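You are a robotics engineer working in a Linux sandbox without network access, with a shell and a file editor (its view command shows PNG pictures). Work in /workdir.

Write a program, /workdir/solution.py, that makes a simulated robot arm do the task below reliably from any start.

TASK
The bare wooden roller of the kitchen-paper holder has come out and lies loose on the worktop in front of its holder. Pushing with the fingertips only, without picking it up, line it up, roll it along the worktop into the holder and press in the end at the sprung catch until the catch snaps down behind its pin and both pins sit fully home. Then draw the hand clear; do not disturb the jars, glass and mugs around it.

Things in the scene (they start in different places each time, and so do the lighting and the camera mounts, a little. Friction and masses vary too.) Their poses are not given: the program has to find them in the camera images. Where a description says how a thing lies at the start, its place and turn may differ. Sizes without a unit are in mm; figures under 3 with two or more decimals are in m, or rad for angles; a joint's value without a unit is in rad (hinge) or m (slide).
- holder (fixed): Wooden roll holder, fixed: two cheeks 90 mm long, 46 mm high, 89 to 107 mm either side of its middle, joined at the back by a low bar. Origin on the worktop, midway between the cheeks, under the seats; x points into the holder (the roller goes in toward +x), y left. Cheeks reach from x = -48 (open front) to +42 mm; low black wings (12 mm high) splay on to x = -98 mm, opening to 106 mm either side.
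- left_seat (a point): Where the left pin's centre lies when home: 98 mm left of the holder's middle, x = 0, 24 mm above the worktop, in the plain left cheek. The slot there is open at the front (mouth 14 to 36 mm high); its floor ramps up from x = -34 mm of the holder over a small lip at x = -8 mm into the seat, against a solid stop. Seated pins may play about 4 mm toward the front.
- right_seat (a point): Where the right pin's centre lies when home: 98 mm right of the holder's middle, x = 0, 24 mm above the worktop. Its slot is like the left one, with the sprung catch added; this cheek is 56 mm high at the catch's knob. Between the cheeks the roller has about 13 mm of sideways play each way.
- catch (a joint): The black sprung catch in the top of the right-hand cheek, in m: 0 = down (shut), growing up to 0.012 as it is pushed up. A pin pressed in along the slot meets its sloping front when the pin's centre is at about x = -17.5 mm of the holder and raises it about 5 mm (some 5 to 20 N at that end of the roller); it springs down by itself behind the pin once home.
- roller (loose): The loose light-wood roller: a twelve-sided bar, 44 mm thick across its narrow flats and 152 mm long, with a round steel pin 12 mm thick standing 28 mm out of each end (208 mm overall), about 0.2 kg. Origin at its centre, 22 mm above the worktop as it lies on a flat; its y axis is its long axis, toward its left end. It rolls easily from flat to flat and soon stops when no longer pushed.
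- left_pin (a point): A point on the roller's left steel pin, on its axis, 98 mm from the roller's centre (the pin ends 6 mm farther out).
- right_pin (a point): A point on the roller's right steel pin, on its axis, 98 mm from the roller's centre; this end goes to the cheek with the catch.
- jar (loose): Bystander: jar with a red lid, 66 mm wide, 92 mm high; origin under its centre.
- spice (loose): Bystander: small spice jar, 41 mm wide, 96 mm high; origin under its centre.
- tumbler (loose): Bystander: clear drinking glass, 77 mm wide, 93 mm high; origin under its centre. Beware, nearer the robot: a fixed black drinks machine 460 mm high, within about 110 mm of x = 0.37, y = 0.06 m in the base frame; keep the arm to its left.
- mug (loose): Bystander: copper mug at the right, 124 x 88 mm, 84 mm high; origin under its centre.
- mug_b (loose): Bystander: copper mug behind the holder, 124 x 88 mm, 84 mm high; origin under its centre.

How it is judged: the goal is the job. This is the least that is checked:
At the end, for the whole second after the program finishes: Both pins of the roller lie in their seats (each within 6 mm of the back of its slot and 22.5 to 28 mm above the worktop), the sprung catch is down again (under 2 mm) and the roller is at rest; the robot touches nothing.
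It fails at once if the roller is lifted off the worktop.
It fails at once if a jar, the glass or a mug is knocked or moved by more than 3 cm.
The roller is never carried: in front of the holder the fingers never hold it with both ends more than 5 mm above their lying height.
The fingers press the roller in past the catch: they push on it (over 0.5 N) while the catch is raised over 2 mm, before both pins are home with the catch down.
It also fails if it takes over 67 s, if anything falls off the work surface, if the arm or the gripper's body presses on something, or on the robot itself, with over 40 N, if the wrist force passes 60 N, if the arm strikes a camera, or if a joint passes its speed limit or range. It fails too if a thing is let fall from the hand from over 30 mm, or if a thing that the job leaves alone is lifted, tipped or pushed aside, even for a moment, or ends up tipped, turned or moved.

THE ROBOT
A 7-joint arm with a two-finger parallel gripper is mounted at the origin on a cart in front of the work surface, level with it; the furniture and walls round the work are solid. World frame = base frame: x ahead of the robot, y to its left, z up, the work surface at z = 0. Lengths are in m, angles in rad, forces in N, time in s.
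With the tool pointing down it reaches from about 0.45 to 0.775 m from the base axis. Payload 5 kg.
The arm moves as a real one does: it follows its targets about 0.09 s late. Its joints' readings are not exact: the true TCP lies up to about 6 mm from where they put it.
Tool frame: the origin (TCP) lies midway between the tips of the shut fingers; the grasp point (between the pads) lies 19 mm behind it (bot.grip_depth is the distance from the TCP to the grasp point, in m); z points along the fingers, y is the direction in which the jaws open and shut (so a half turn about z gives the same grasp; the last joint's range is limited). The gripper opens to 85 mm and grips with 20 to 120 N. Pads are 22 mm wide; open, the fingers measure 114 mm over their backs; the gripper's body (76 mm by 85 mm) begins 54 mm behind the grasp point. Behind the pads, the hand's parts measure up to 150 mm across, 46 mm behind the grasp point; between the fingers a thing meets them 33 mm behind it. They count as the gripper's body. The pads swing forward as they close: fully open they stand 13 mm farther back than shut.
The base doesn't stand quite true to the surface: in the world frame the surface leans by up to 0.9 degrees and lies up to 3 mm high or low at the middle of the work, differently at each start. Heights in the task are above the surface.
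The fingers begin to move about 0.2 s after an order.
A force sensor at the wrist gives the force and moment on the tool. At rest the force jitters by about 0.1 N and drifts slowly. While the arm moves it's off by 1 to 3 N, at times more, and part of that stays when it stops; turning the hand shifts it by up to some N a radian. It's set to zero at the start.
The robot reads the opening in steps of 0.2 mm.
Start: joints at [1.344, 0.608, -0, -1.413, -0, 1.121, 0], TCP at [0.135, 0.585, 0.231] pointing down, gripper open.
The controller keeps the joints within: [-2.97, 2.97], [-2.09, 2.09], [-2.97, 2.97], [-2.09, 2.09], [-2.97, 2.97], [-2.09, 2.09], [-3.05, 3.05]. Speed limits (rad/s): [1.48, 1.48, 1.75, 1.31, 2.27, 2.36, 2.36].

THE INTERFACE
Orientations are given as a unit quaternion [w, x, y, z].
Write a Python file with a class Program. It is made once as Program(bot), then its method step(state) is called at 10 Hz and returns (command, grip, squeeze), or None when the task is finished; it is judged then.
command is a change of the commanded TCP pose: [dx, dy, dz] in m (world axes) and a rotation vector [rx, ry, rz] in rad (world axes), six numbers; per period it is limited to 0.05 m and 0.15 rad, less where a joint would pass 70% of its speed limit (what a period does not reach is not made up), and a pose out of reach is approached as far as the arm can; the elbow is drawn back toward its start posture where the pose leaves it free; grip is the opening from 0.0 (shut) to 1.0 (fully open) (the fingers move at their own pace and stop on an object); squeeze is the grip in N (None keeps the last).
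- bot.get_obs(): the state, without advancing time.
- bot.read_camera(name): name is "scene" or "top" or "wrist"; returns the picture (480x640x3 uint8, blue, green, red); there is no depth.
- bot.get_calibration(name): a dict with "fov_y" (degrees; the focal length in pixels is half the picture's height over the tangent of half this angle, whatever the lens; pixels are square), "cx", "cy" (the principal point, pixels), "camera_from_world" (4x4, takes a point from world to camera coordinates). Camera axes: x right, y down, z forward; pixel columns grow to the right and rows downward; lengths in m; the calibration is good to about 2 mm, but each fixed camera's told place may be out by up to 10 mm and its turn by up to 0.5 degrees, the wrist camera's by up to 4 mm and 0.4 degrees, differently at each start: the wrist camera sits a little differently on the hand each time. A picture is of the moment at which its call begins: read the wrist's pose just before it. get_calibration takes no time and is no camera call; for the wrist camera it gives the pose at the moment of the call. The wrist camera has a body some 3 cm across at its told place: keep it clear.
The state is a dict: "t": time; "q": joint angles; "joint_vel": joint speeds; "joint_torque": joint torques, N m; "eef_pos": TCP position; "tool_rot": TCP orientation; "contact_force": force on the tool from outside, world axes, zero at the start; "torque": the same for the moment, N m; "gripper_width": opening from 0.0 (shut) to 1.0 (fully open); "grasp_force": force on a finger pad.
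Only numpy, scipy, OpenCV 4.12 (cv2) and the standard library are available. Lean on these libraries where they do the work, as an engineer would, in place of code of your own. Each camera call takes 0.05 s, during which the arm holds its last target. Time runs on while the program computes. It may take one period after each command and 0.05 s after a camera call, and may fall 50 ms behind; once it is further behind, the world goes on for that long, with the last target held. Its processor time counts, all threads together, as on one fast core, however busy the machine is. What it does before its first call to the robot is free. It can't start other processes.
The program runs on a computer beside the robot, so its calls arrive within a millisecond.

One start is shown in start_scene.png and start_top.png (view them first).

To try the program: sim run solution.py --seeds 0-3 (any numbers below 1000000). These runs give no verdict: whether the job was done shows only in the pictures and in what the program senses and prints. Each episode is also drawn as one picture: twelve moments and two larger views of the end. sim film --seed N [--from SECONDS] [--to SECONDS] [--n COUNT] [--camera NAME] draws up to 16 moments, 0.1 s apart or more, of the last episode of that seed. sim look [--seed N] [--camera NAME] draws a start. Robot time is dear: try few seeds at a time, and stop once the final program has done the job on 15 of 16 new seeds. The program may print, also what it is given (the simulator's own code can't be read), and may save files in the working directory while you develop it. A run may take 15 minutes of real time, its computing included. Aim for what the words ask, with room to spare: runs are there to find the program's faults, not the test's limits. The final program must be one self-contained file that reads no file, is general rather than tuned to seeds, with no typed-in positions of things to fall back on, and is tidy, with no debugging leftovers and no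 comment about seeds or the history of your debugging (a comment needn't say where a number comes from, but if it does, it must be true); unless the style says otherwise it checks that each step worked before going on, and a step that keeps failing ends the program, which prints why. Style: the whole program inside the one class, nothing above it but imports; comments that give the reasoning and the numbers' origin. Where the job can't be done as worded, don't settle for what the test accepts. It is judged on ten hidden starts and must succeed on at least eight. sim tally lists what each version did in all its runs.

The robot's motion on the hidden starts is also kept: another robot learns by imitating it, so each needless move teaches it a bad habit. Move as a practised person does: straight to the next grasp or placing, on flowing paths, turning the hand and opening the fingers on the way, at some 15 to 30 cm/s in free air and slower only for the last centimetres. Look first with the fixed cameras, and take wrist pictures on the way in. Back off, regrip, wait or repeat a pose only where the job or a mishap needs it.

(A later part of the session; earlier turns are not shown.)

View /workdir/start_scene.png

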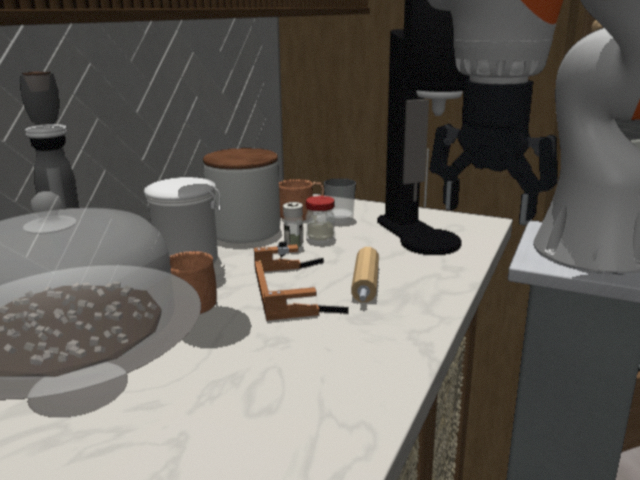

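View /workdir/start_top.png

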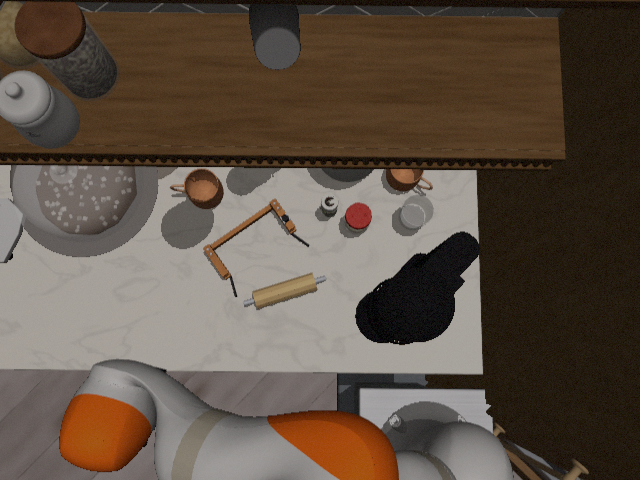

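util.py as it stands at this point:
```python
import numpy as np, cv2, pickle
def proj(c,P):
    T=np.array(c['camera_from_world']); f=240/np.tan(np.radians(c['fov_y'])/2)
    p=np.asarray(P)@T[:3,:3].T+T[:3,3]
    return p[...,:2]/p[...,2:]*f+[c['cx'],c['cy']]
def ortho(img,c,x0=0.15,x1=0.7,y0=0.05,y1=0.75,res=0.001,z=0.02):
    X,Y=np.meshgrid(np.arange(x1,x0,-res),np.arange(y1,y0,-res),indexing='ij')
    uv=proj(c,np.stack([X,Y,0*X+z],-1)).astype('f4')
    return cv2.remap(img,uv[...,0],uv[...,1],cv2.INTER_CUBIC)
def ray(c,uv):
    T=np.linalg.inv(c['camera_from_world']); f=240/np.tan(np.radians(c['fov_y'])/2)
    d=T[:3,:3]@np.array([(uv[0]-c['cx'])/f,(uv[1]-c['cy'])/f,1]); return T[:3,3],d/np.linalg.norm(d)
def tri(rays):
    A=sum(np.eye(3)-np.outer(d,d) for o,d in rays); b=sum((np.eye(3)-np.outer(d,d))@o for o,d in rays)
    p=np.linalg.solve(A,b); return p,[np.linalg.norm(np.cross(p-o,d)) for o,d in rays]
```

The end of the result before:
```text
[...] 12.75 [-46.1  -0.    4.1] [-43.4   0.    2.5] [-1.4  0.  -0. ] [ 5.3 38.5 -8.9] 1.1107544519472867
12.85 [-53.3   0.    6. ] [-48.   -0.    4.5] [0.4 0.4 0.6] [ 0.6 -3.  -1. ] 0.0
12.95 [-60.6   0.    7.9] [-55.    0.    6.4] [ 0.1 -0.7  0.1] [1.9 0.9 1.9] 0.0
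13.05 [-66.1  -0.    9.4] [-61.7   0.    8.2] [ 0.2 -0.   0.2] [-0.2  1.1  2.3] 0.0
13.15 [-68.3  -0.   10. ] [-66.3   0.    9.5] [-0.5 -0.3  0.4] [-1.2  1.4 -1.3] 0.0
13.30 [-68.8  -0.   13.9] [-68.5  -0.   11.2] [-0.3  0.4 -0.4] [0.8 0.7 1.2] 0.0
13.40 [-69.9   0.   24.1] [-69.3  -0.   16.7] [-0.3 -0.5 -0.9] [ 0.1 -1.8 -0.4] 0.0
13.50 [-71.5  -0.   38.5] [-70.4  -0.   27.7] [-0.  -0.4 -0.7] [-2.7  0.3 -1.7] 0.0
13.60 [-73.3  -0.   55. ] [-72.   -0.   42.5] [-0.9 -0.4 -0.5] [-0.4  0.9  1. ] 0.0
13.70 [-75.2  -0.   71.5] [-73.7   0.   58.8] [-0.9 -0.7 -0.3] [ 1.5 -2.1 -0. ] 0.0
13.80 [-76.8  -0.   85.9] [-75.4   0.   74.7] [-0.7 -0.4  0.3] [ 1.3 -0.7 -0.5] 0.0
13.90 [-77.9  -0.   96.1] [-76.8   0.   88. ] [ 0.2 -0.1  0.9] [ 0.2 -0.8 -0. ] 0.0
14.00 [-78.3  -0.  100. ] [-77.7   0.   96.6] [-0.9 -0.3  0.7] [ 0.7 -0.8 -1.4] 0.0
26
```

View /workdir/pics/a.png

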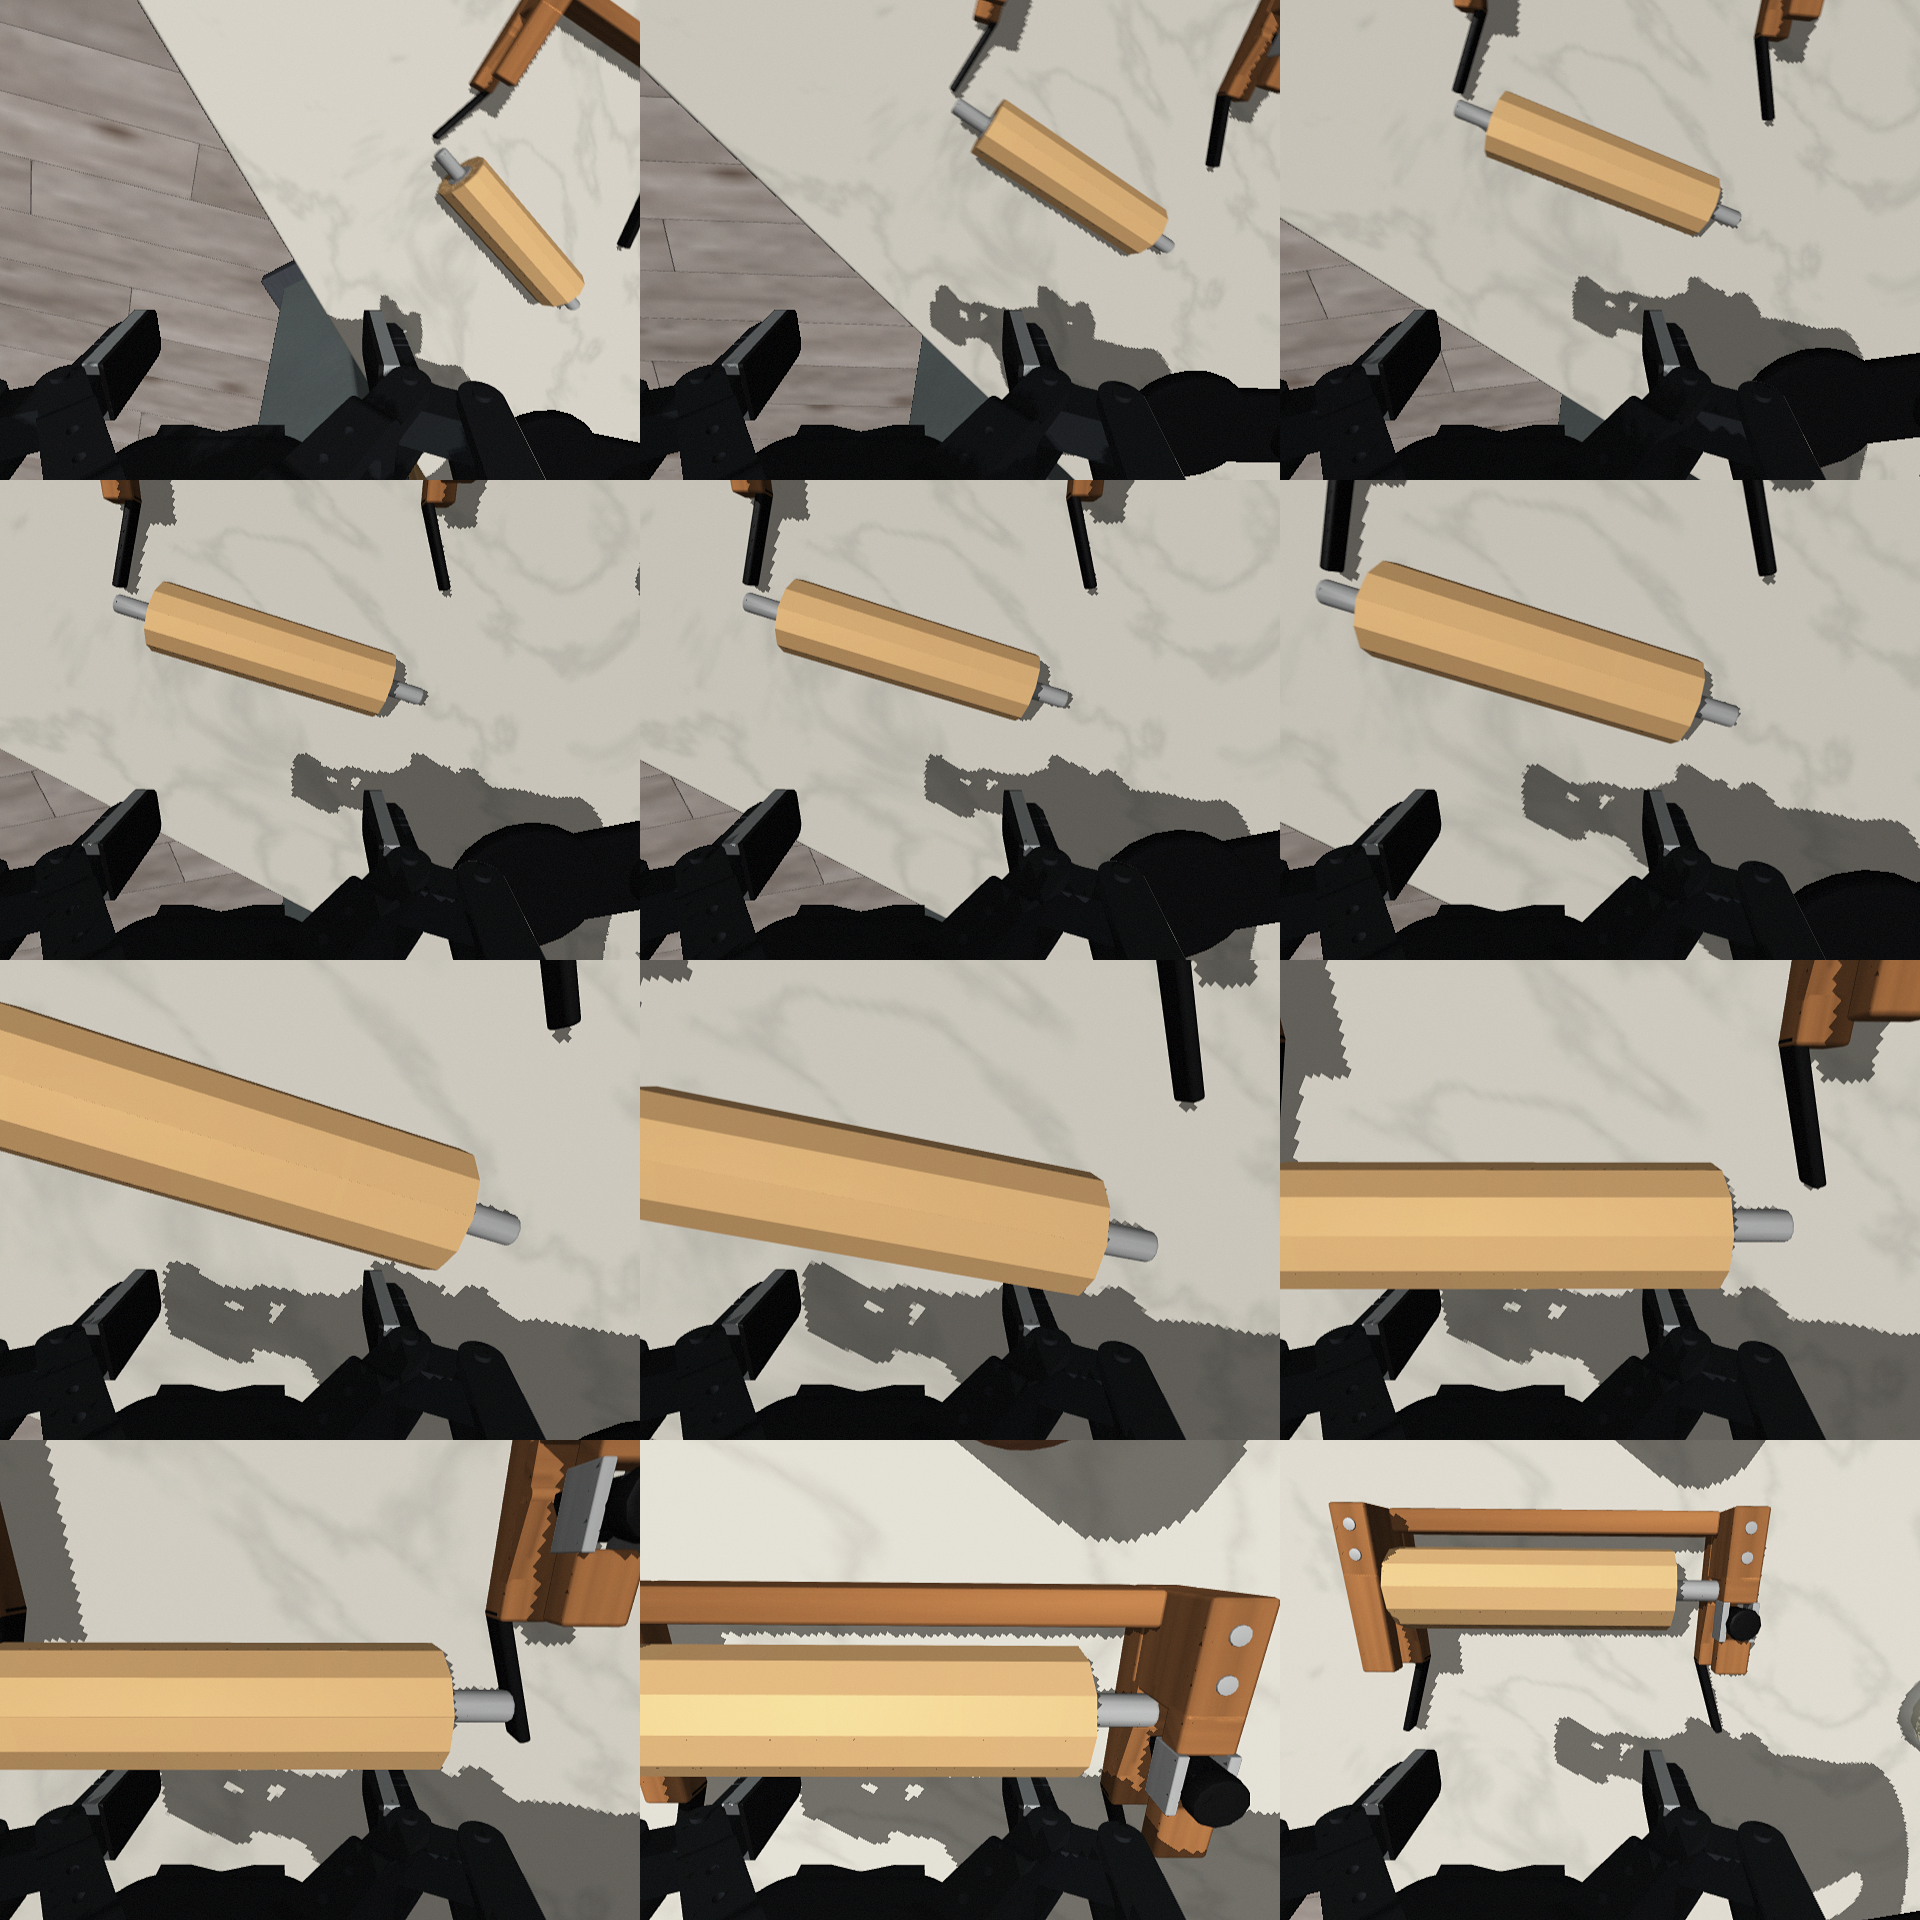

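```bash
cd /workdir; python3 -c "
from util import *
log,pics,o=pickle.load(open('data/e1_504.pkl','rb')); h=o['h']
W=[p[1] for p in pics if p[0]=='wrist']
cv2.imwrite('pics/a.png',np.vstack([np.hstack([w[170:360,400:560] for w in W[j:j+9]]) for j in (7,16)]))
cv2.imwrite('pics/b.png',np.vstack([np.hstack([W[i] for i in (15,17,19)]),np.hstack([W[i] for i in (20,21,24)])]))
"
```

View /workdir/pics/a.png

View /workdir/pics/b.png

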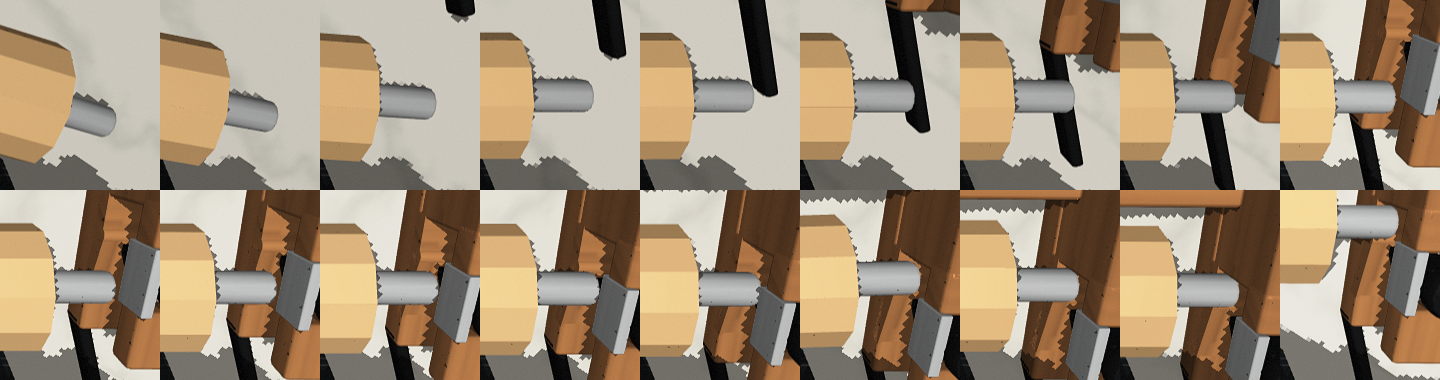

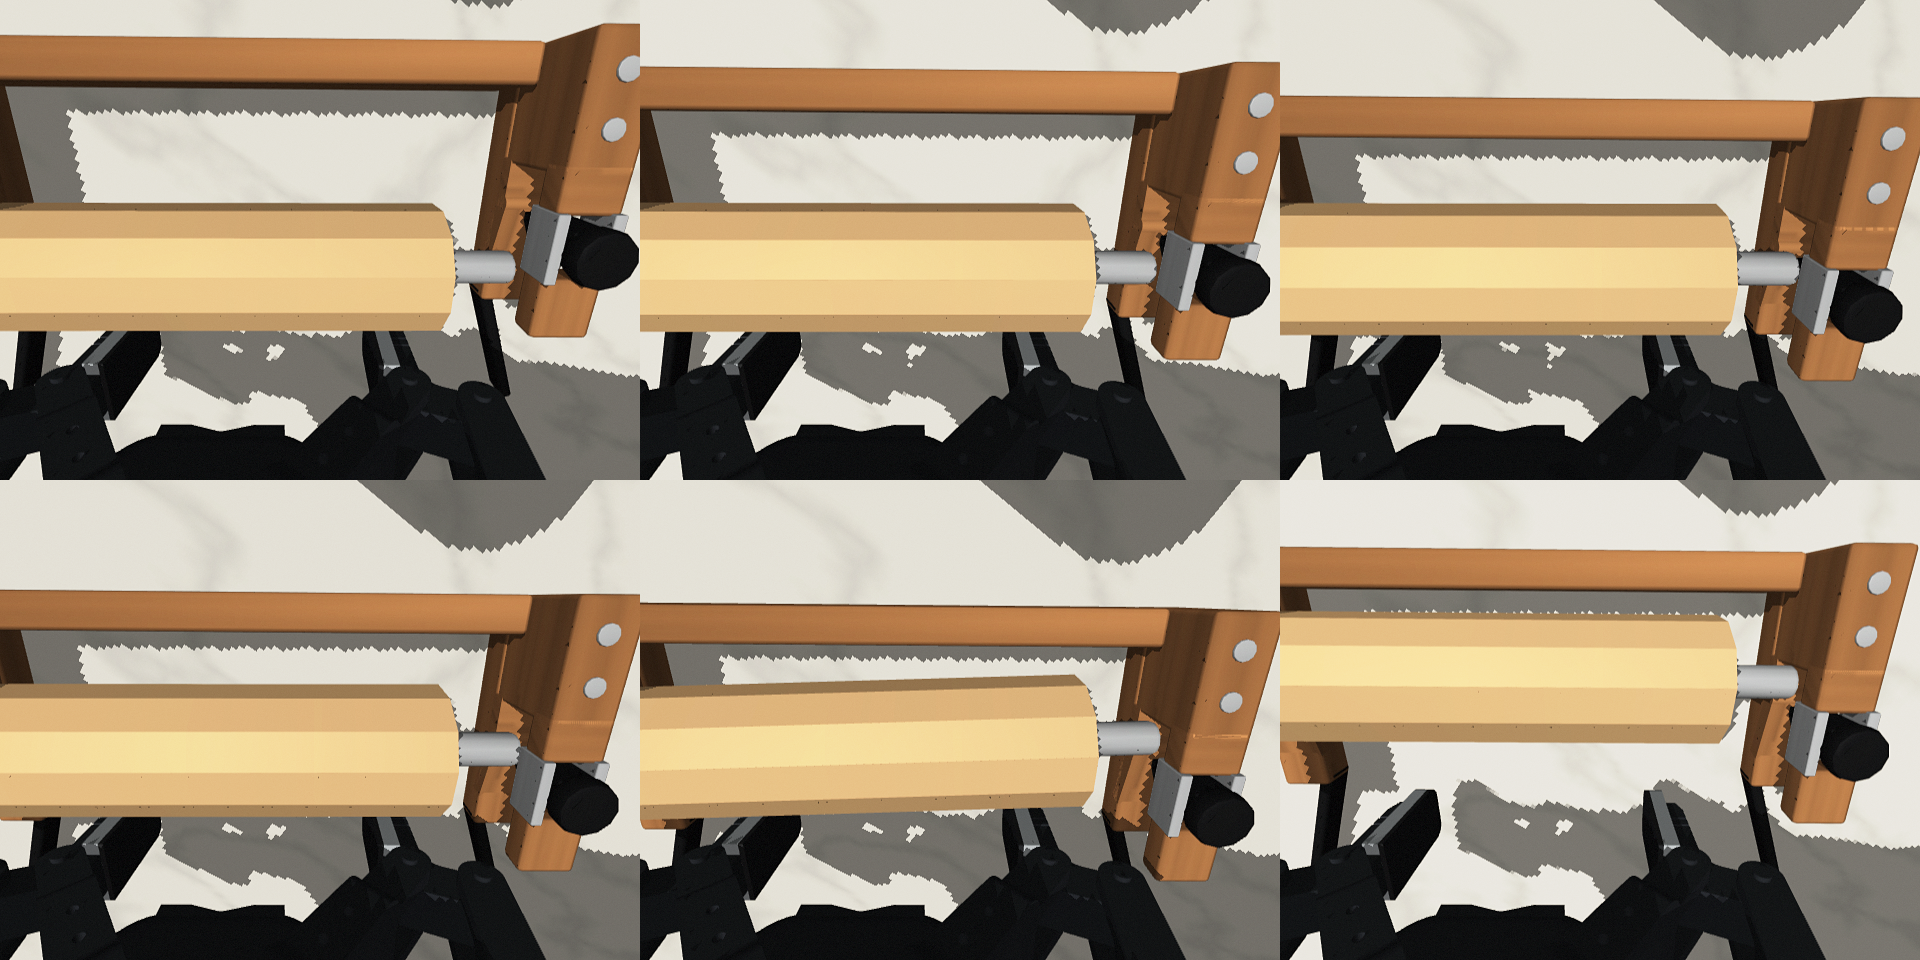

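```bash
cd /workdir; python3 -c "
from util import *
from scipy.spatial.transform import Rotation as Rot
np.set_printoptions(precision=4,suppress=True,linewidth=200)
log,pics,o=pickle.load(open('data/e1_504.pkl','rb')); h=o['h']
W=[p for p in pics if p[0]=='wrist']
n,im,c,st=W[3]
R=Rot.from_quat(st['tool_rot'],scalar_first=True)
T=np.linalg.inv(c['camera_from_world']); print(R.inv().apply(T[:3,3]-st['eef_pos']), R.inv().as_matrix()@T[:3,:3])
P=np.array([[x,y,z] for x in(.011,-.011) for y in (.0425,-.0425) for z in (-.013,-.0505)])
uv=proj(c,R.apply(P)+st['eef_pos']); print(np.c_[P,uv])
rows=[]
ims=[im]+[pickle.load(open(f'data/s{i}.pkl','rb'))['wrist'][0] for i in (0,1,3,4)]
for im in ims:
  im=(255*(im/255.)**.5).astype('u1'); im=cv2.resize(im,None,fx=4,fy=4,interpolation=cv2.INTER_NEAREST)
  for p in uv: cv2.circle(im,tuple((p*4+2).astype(int)),3,(0,0,255),-1)
  rows.append(np.vstack([im[290*4:430*4,80*4:180*4],im[290*4:430*4,340*4:440*4]]))
cv2.imwrite('pics/a.png',np.hstack(rows))
cv2.imwrite('pics/b.png',cv2.resize(W[-1][1][40:300,20:520],None,fx=3.5,fy=3.5,interpolation=cv2.INTER_CUBIC))
"
```

View /workdir/pics/a.png

View /workdir/pics/b.png

```text
[ 0.0792  0.0245 -0.1431] [[ 0.0003 -0.9509 -0.3096]
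 [ 1.      0.0002  0.0005]
 [-0.0004 -0.3096  0.9509]]
[[  0.011    0.0425  -0.013  360.4046 297.2454]
 [  0.011    0.0425  -0.0505 374.788  354.6547]
 [  0.011   -0.0425  -0.013  151.8632 297.2233]
 [  0.011   -0.0425  -0.0505  98.1329 354.6488]
 [ -0.011    0.0425  -0.013  358.4156 343.5513]
 [ -0.011    0.0425  -0.0505 371.3433 411.8217]
 [ -0.011   -0.0425  -0.013  159.2422 343.5439]
 [ -0.011   -0.0425  -0.0505 110.9366 411.8383]]
```

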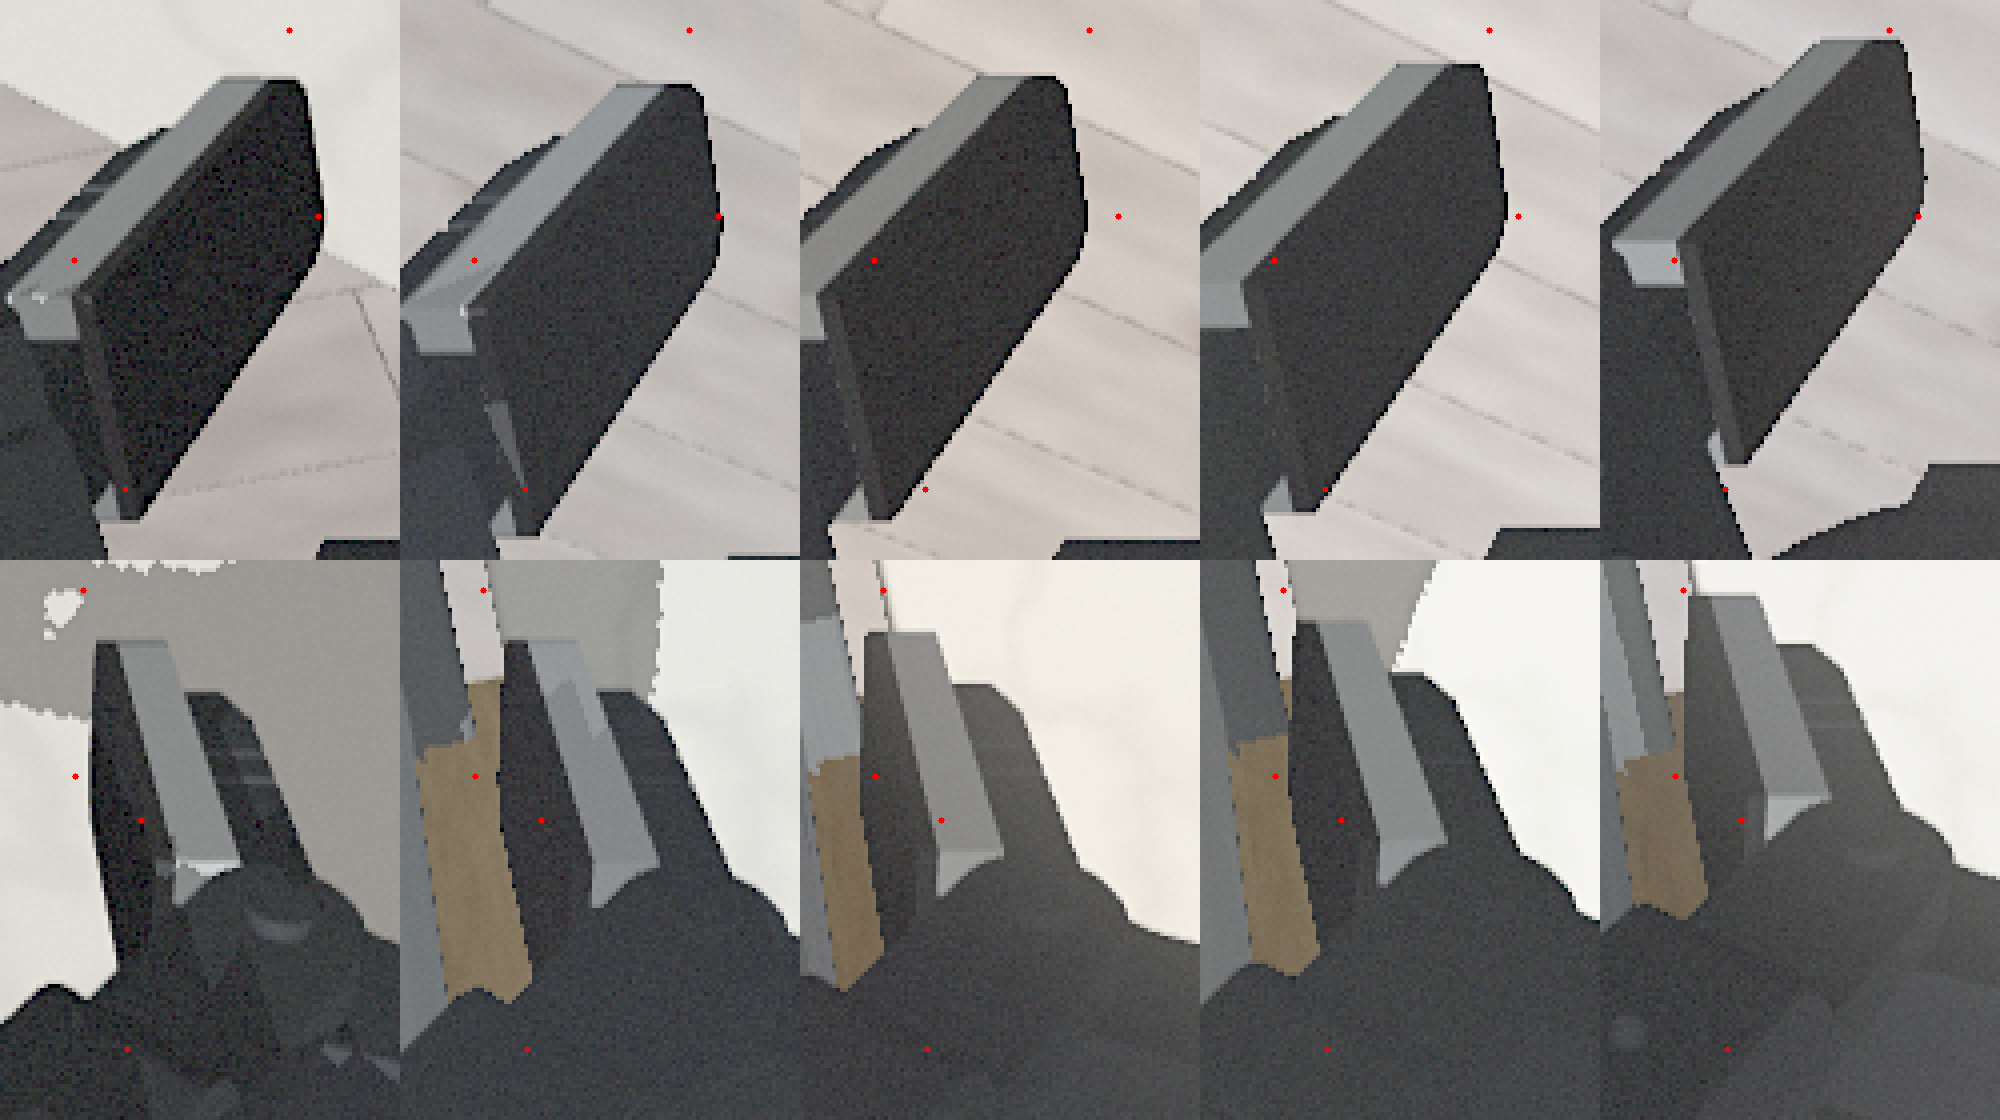

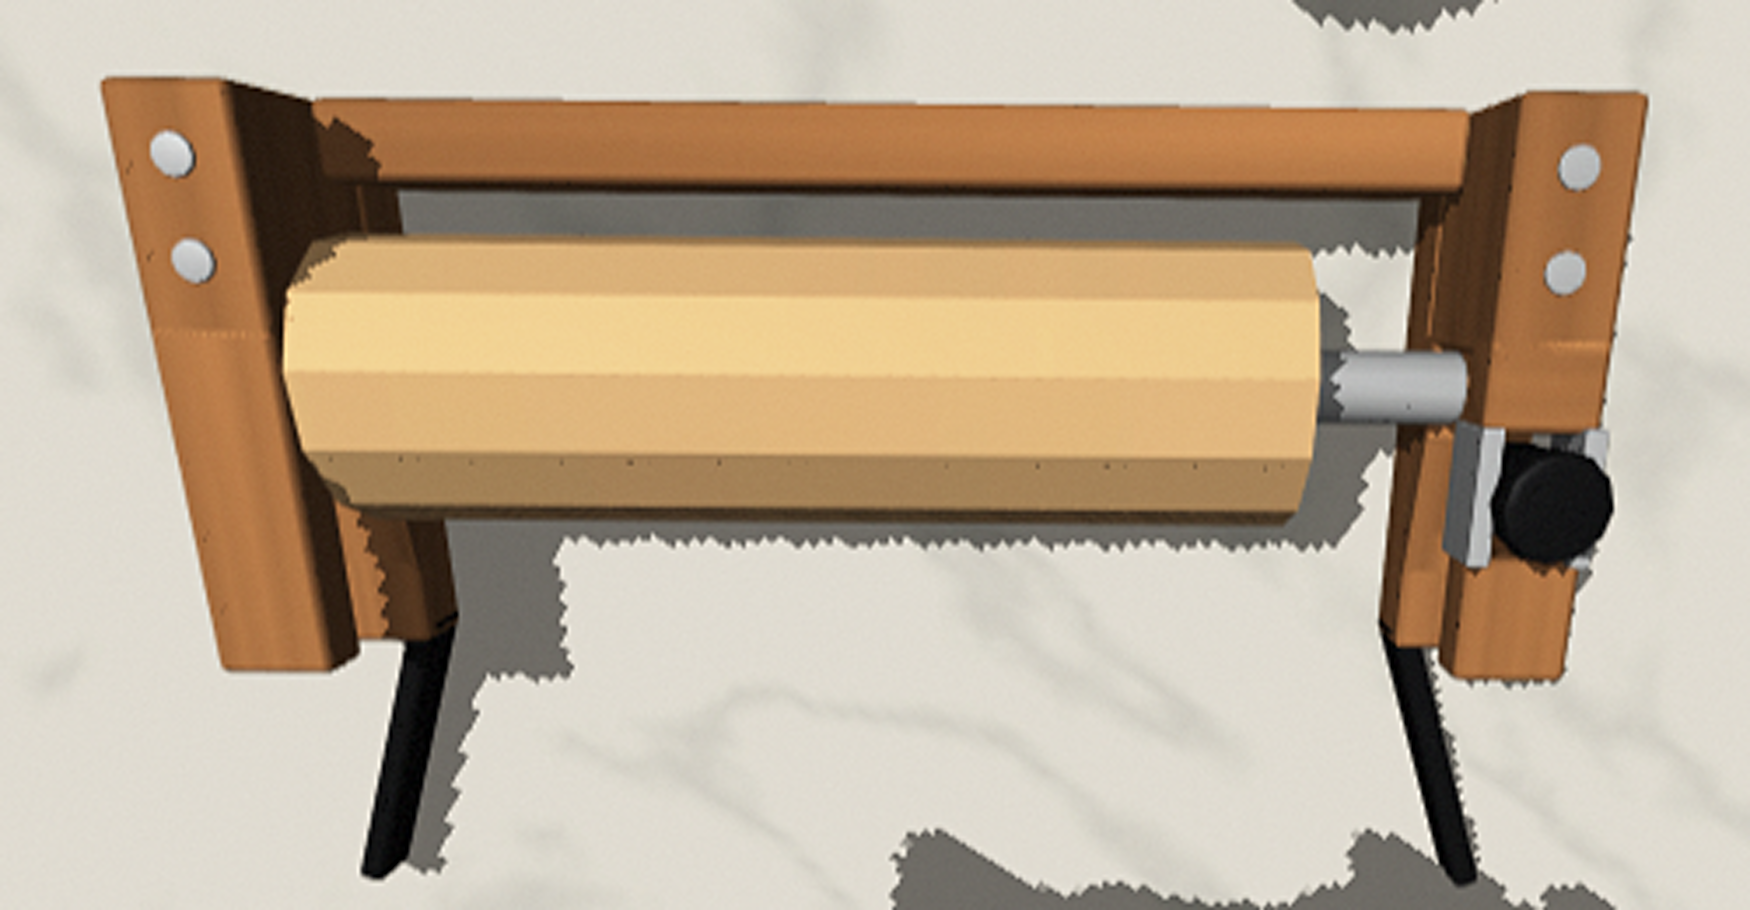

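```bash
cd /workdir; cat > geo.py <<'E'
from util import *
from scipy.optimize import least_squares
from scipy.spatial.transform import Rotation as Rot
import itertools
np.set_printoptions(precision=2,suppress=True,linewidth=200)
log,pics,o=pickle.load(open('data/e1_504.pkl','rb')); h=o['h']
W=[p for p in pics if p[0]=='wrist']
box=lambda *a:np.array(list(itertools.product(*a)))*1e-3
def sd(pts,polys):
    best=np.full(len(pts),1e9)
    for p in polys:
        p=p[cv2.convexHull(p.astype('f4'),returnPoints=False)[:,0]]
        e=np.roll(p,-1,0)-p; n=np.c_[e[:,1],-e[:,0]]/np.linalg.norm(e,axis=1)[:,None]
        best=np.minimum(best,(pts@n.T-(p*n).sum(1)).max(1))
    return best
def edges(im):
    f=im.astype('f4'); t=np.median(f[:300].reshape(-1,3),0); f/=t
    m=((f[...,2]-f[...,0])/(f[...,2]+.15)>.17).astype('u1')
    m=cv2.morphologyEx(m,cv2.MORPH_OPEN,np.ones((3,3)))
    v,u=np.nonzero(m[:,1:]!=m[:,:-1]); a=np.c_[u+.5,v]
    v,u=np.nonzero(m[1:]!=m[:-1]); return np.r_[a,np.c_[u,v+.5]][::3],m
def holder(g):
    bx0,bx1,bz0,bz1,rx,sz,stop=g
    P=[box((bx0,bx1),(-89,89),(bz0,bz1))]
    for s in (1,-1):
        y=(89*s,107*s)
        P+=[box((-48,42),y,(0,sz)),box((rx,42),y,(36,46)),box((stop,42),y,(0,46))]
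    return P
a=np.arange(24)*np.pi/12
def roller(r): return np.array([[r*np.cos(t),y,r*np.sin(t)] for t in a for y in(-76,76)])*1e-3
def place(P,p): return Rot.from_euler('z',p[3]).apply(P)+np.array(p[:3])*1e-3
idx=[0,1,3,5,24,25]
E=[edges(W[i][1]) for i in idx]
def polys(x,k):
    c=dict(W[idx[k]][2]); T=np.eye(4); T[:3,:3]=Rot.from_rotvec(x[22:25]*1e-3).as_matrix(); T[:3,3]=x[19:22]*1e-3; c['camera_from_world']=T@c['camera_from_world']
    return [proj(c,place(P,x[:4])) for P in holder(x[12:19])]+[proj(c,place(roller(x[25]),x[4:8] if k<4 else x[8:12]))]
x=np.r_[h[0]*1e3-7,h[1]*1e3-5,0,h[2],o['r'][0]*1e3-7,o['r'][1]*1e3-5,22,o['r'][2],h[0]*1e3-14,h[1]*1e3+5,24,h[2],30,42,0,24,-44,14,6,0,0,0,0,0,0,22.4]
x0=x.copy()
for gate,fs in((30,5),(10,2),(3,.7),(2,.5)):
    pts=[E[k][0][abs(sd(E[k][0],polys(x,k)))<gate] for k in range(len(idx))]
    x=least_squares(lambda x:np.concatenate([sd(pts[k],polys(x,k)) for k in range(len(idx))]+[(x-x0)[12:]/3]),x,loss='cauchy',f_scale=fs,x_scale='jac').x
    print(x)
out=[]
for k in range(6):
    im=W[idx[k]][1].copy()
    for p in polys(x,k): cv2.polylines(im,[(cv2.convexHull(p.astype('f4'))*16).astype('i4')],True,(255,0,0),1,shift=4)
    for p in E[k][0]: im[int(p[1]),int(p[0])]=(0,255,0)
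    out.append(im)
cv2.imwrite('pics/a.png',np.vstack([np.hstack(out[:3]),np.hstack(out[3:])]))
E
python3 geo.py
```

View /workdir/pics/a.png

```text
[495.66 468.9    3.24   0.59 378.57 396.42  24.75   0.3  489.17 479.49  30.76   0.59  30.98  42.07   1.38  26.04 -43.11   0.    28.08   0.08   2.81  -0.23  -5.63   4.13  11.75  22.22]
[495.66 468.9    3.24   0.59 378.57 396.42  24.75   0.3  489.17 479.49  30.76   0.59  30.98  42.07   1.38  26.04 -43.11   0.    19.17   0.08   2.81  -0.23  -5.63   4.13  11.75  22.22]
[495.66 468.9    3.24   0.59 378.57 396.42  24.75   0.3  489.17 479.49  30.76   0.59  30.98  42.07   1.38  26.04 -43.11   0.     6.54   0.08   2.81  -0.23  -5.63   4.13  11.75  22.22]
[495.66 469.66   3.58   0.59 378.63 397.12  24.16   0.3  489.51 479.88  30.06   0.59  31.34  39.58  -2.12  47.18 -43.76   0.45   6.8   -0.08   3.77  -0.05  -3.39   6.44  11.05  22.33]
```

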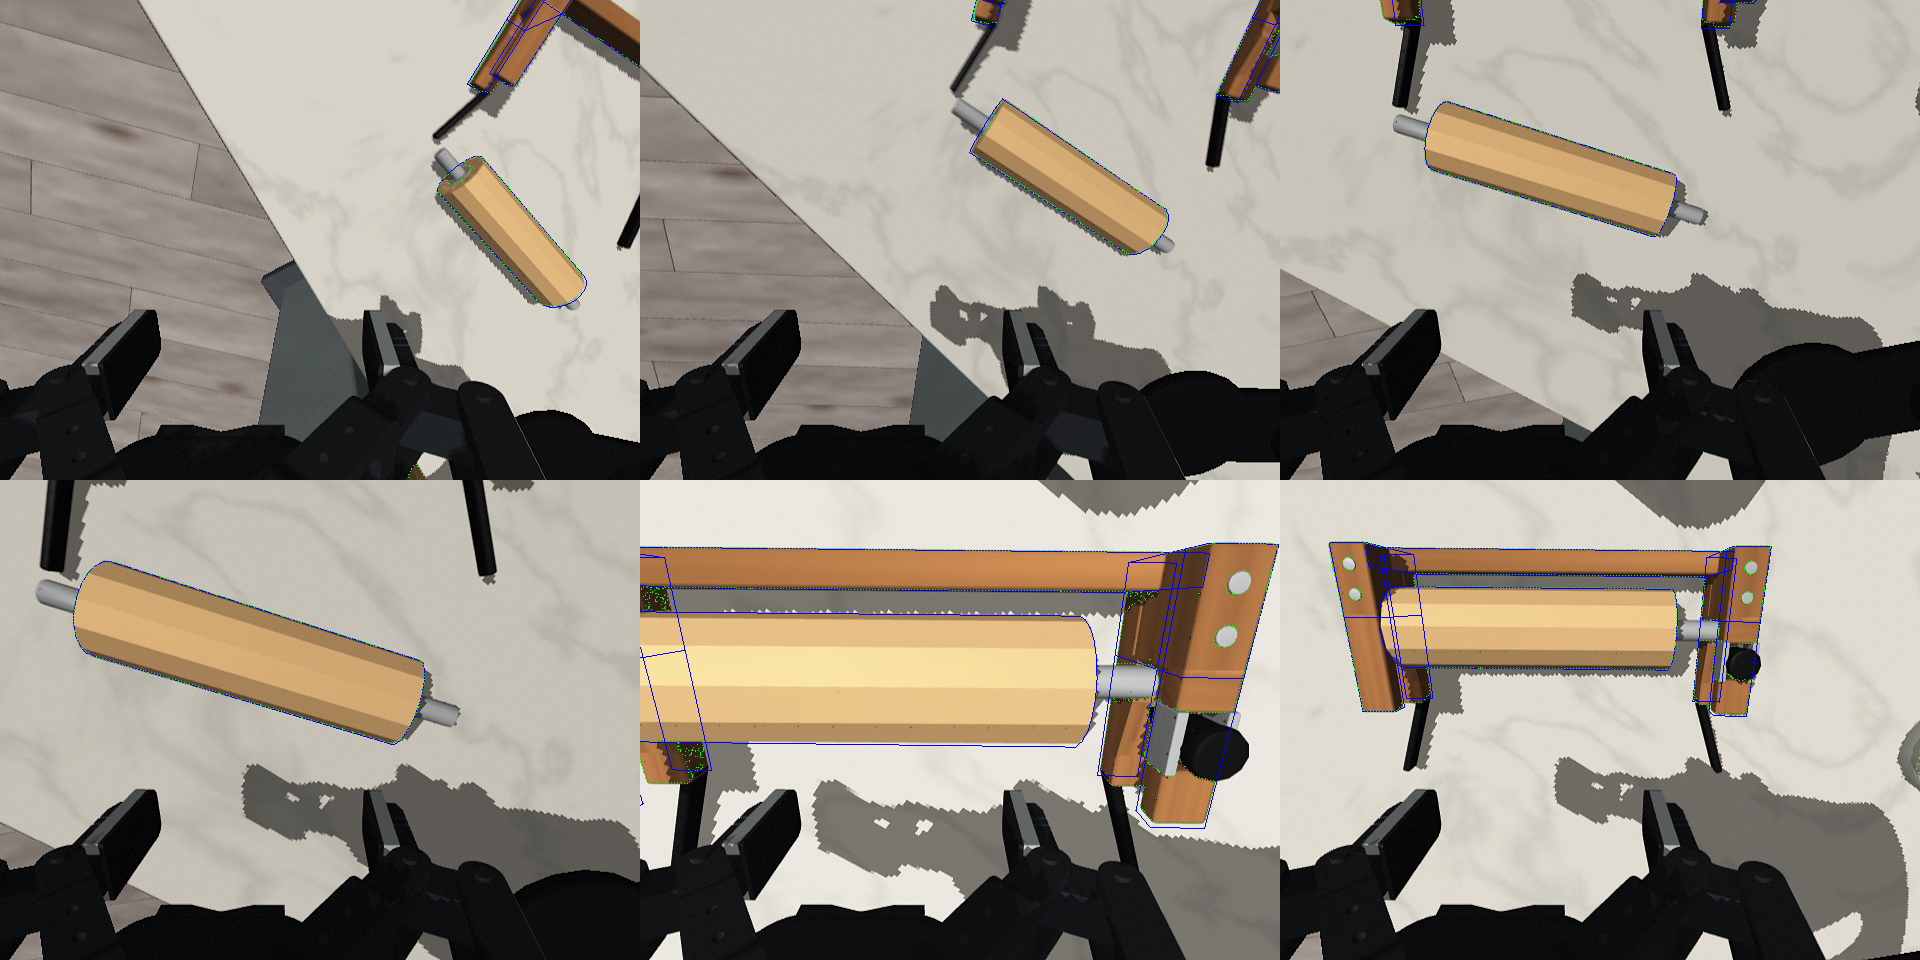

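```bash
cd /workdir; sed -i "s/,x_scale='jac')/,x_scale=np.where(np.isin(np.arange(26),(3,7,11)),.01,1),diff_step=None)/; s/(x-x0)\[12:\]\/3\]/(x-x0)[12:]\/3]/; s/idx=\[0,1,3,5,24,25\]/idx=[0,1,3,5,24,25]/" geo.py
sed -i "s/    f=im.astype('f4'); t=/    f=cv2.blur(im,(1,1)).astype('f4'); t=/; s/>.17).astype/>.13).astype/; s/m=cv2.morphologyEx(m,cv2.MORPH_OPEN,np.ones((3,3)))/m=cv2.medianBlur(m,5)/" geo.py
sed -i "s/    c=dict(W\[idx\[k\]\]\[2\]); T=np.eye(4);/    x=x.copy(); x[17]=14; x[18]=6; x[14]=0; x[6]=x[2]+22; x[10]=x[2]+24; c=dict(W[idx[k]][2]); T=np.eye(4);/" geo.py
python3 geo.py
cat > pads.py <<'E'
from util import *
for i in range(8):
    im=pickle.load(open(f'data/s{i}.pkl','rb'))['wrist'][0]; g=im.max(2)
    print(i,g[330,135:170:3],g[330,355:400:3],np.median(g[:200,450:].ravel()))
E
python3 pads.py
```

View /workdir/pics/a.png

```text
[ 501.4   474.22    1.08    0.59  383.8   401.23 -112.73    0.3   494.84  483.54 -148.18    0.59   30.8    42.08   -0.     25.56  -43.65   14.      6.      3.45   11.34    0.79   -0.13   -7.05
    9.57   22.4 ]
[   499.59    474.09      0.8       0.59    382.02    401.22 -11292.7       0.3     493.02    483.58   2339.86      0.59     30.82     42.12      0.       25.33    -43.55     14.        6.
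      4.31      9.97     -0.12     -0.74     -6.62     11.04     22.38]
[      497.33       474.63         1.23         0.59       380.         401.71 -17765377.71         0.3        491.03       484.28 -10683603.19         0.59        30.98        42.26         0.
        25.22       -43.36        14.           6.           5.83         8.48        -0.24        -1.5         -6.61        13.59        22.36]
[ 4.94e+02  4.78e+02  1.78e+00  6.04e-01  3.76e+02  4.05e+02 -3.53e+09  3.10e-01  4.87e+02  4.88e+02  2.79e+11  6.04e-01  3.11e+01  4.24e+01  1.32e-04  2.51e+01 -4.31e+01  1.40e+01  6.00e+00
  1.07e+01  7.43e+00 -1.15e-01 -1.93e+00 -8.96e+00  2.27e+01  2.23e+01]
0 [  9  14  15  13  15  12   9  14 142 133 135 139] [56 17 69 82 16 14 15 14 79 75 75 95 74 18 19] 213.0
1 [ 15   9  13  14  14 168 157 157 160 159 164 162] [ 27  22  25  26  81  80  80  81  83  33  39  36  41  39 231] 230.0
2 [ 12  10  10   6  12   9  11  11 125 149 147 149] [ 34  35  85  10   9  18  17 114 115 117 114  68  23  26  23] 225.0
3 [ 16  17  13  19  16  17  11 175 169 168 163 166] [40 33 36 13 13 16 20 43 77 78 79 78 31 22 20] 238.0
4 [ 19  16  19  16  20  19  19  20  18 150 149 151] [50 62 26 26 27 31 26 45 70 71 71 72 42 39 41] 240.0
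5 [  6   7   7  10  10  10   8   8   9 167 157 158] [84 73 42  5  5 11  3 10  7 56 54 54 54 55 10] 245.0
6 [ 10   6   7   7  10   4   8 109 134 135 138 137] [48 53 55 51 10  9 12  7 48 68 68 68 66 11 11] 229.0
7 [ 11   4   2  10   7   9   0 153 152 149 150 152] [64 68  6  9 11  9 56 53 55 57 58 14 13 13  6] 237.0
```

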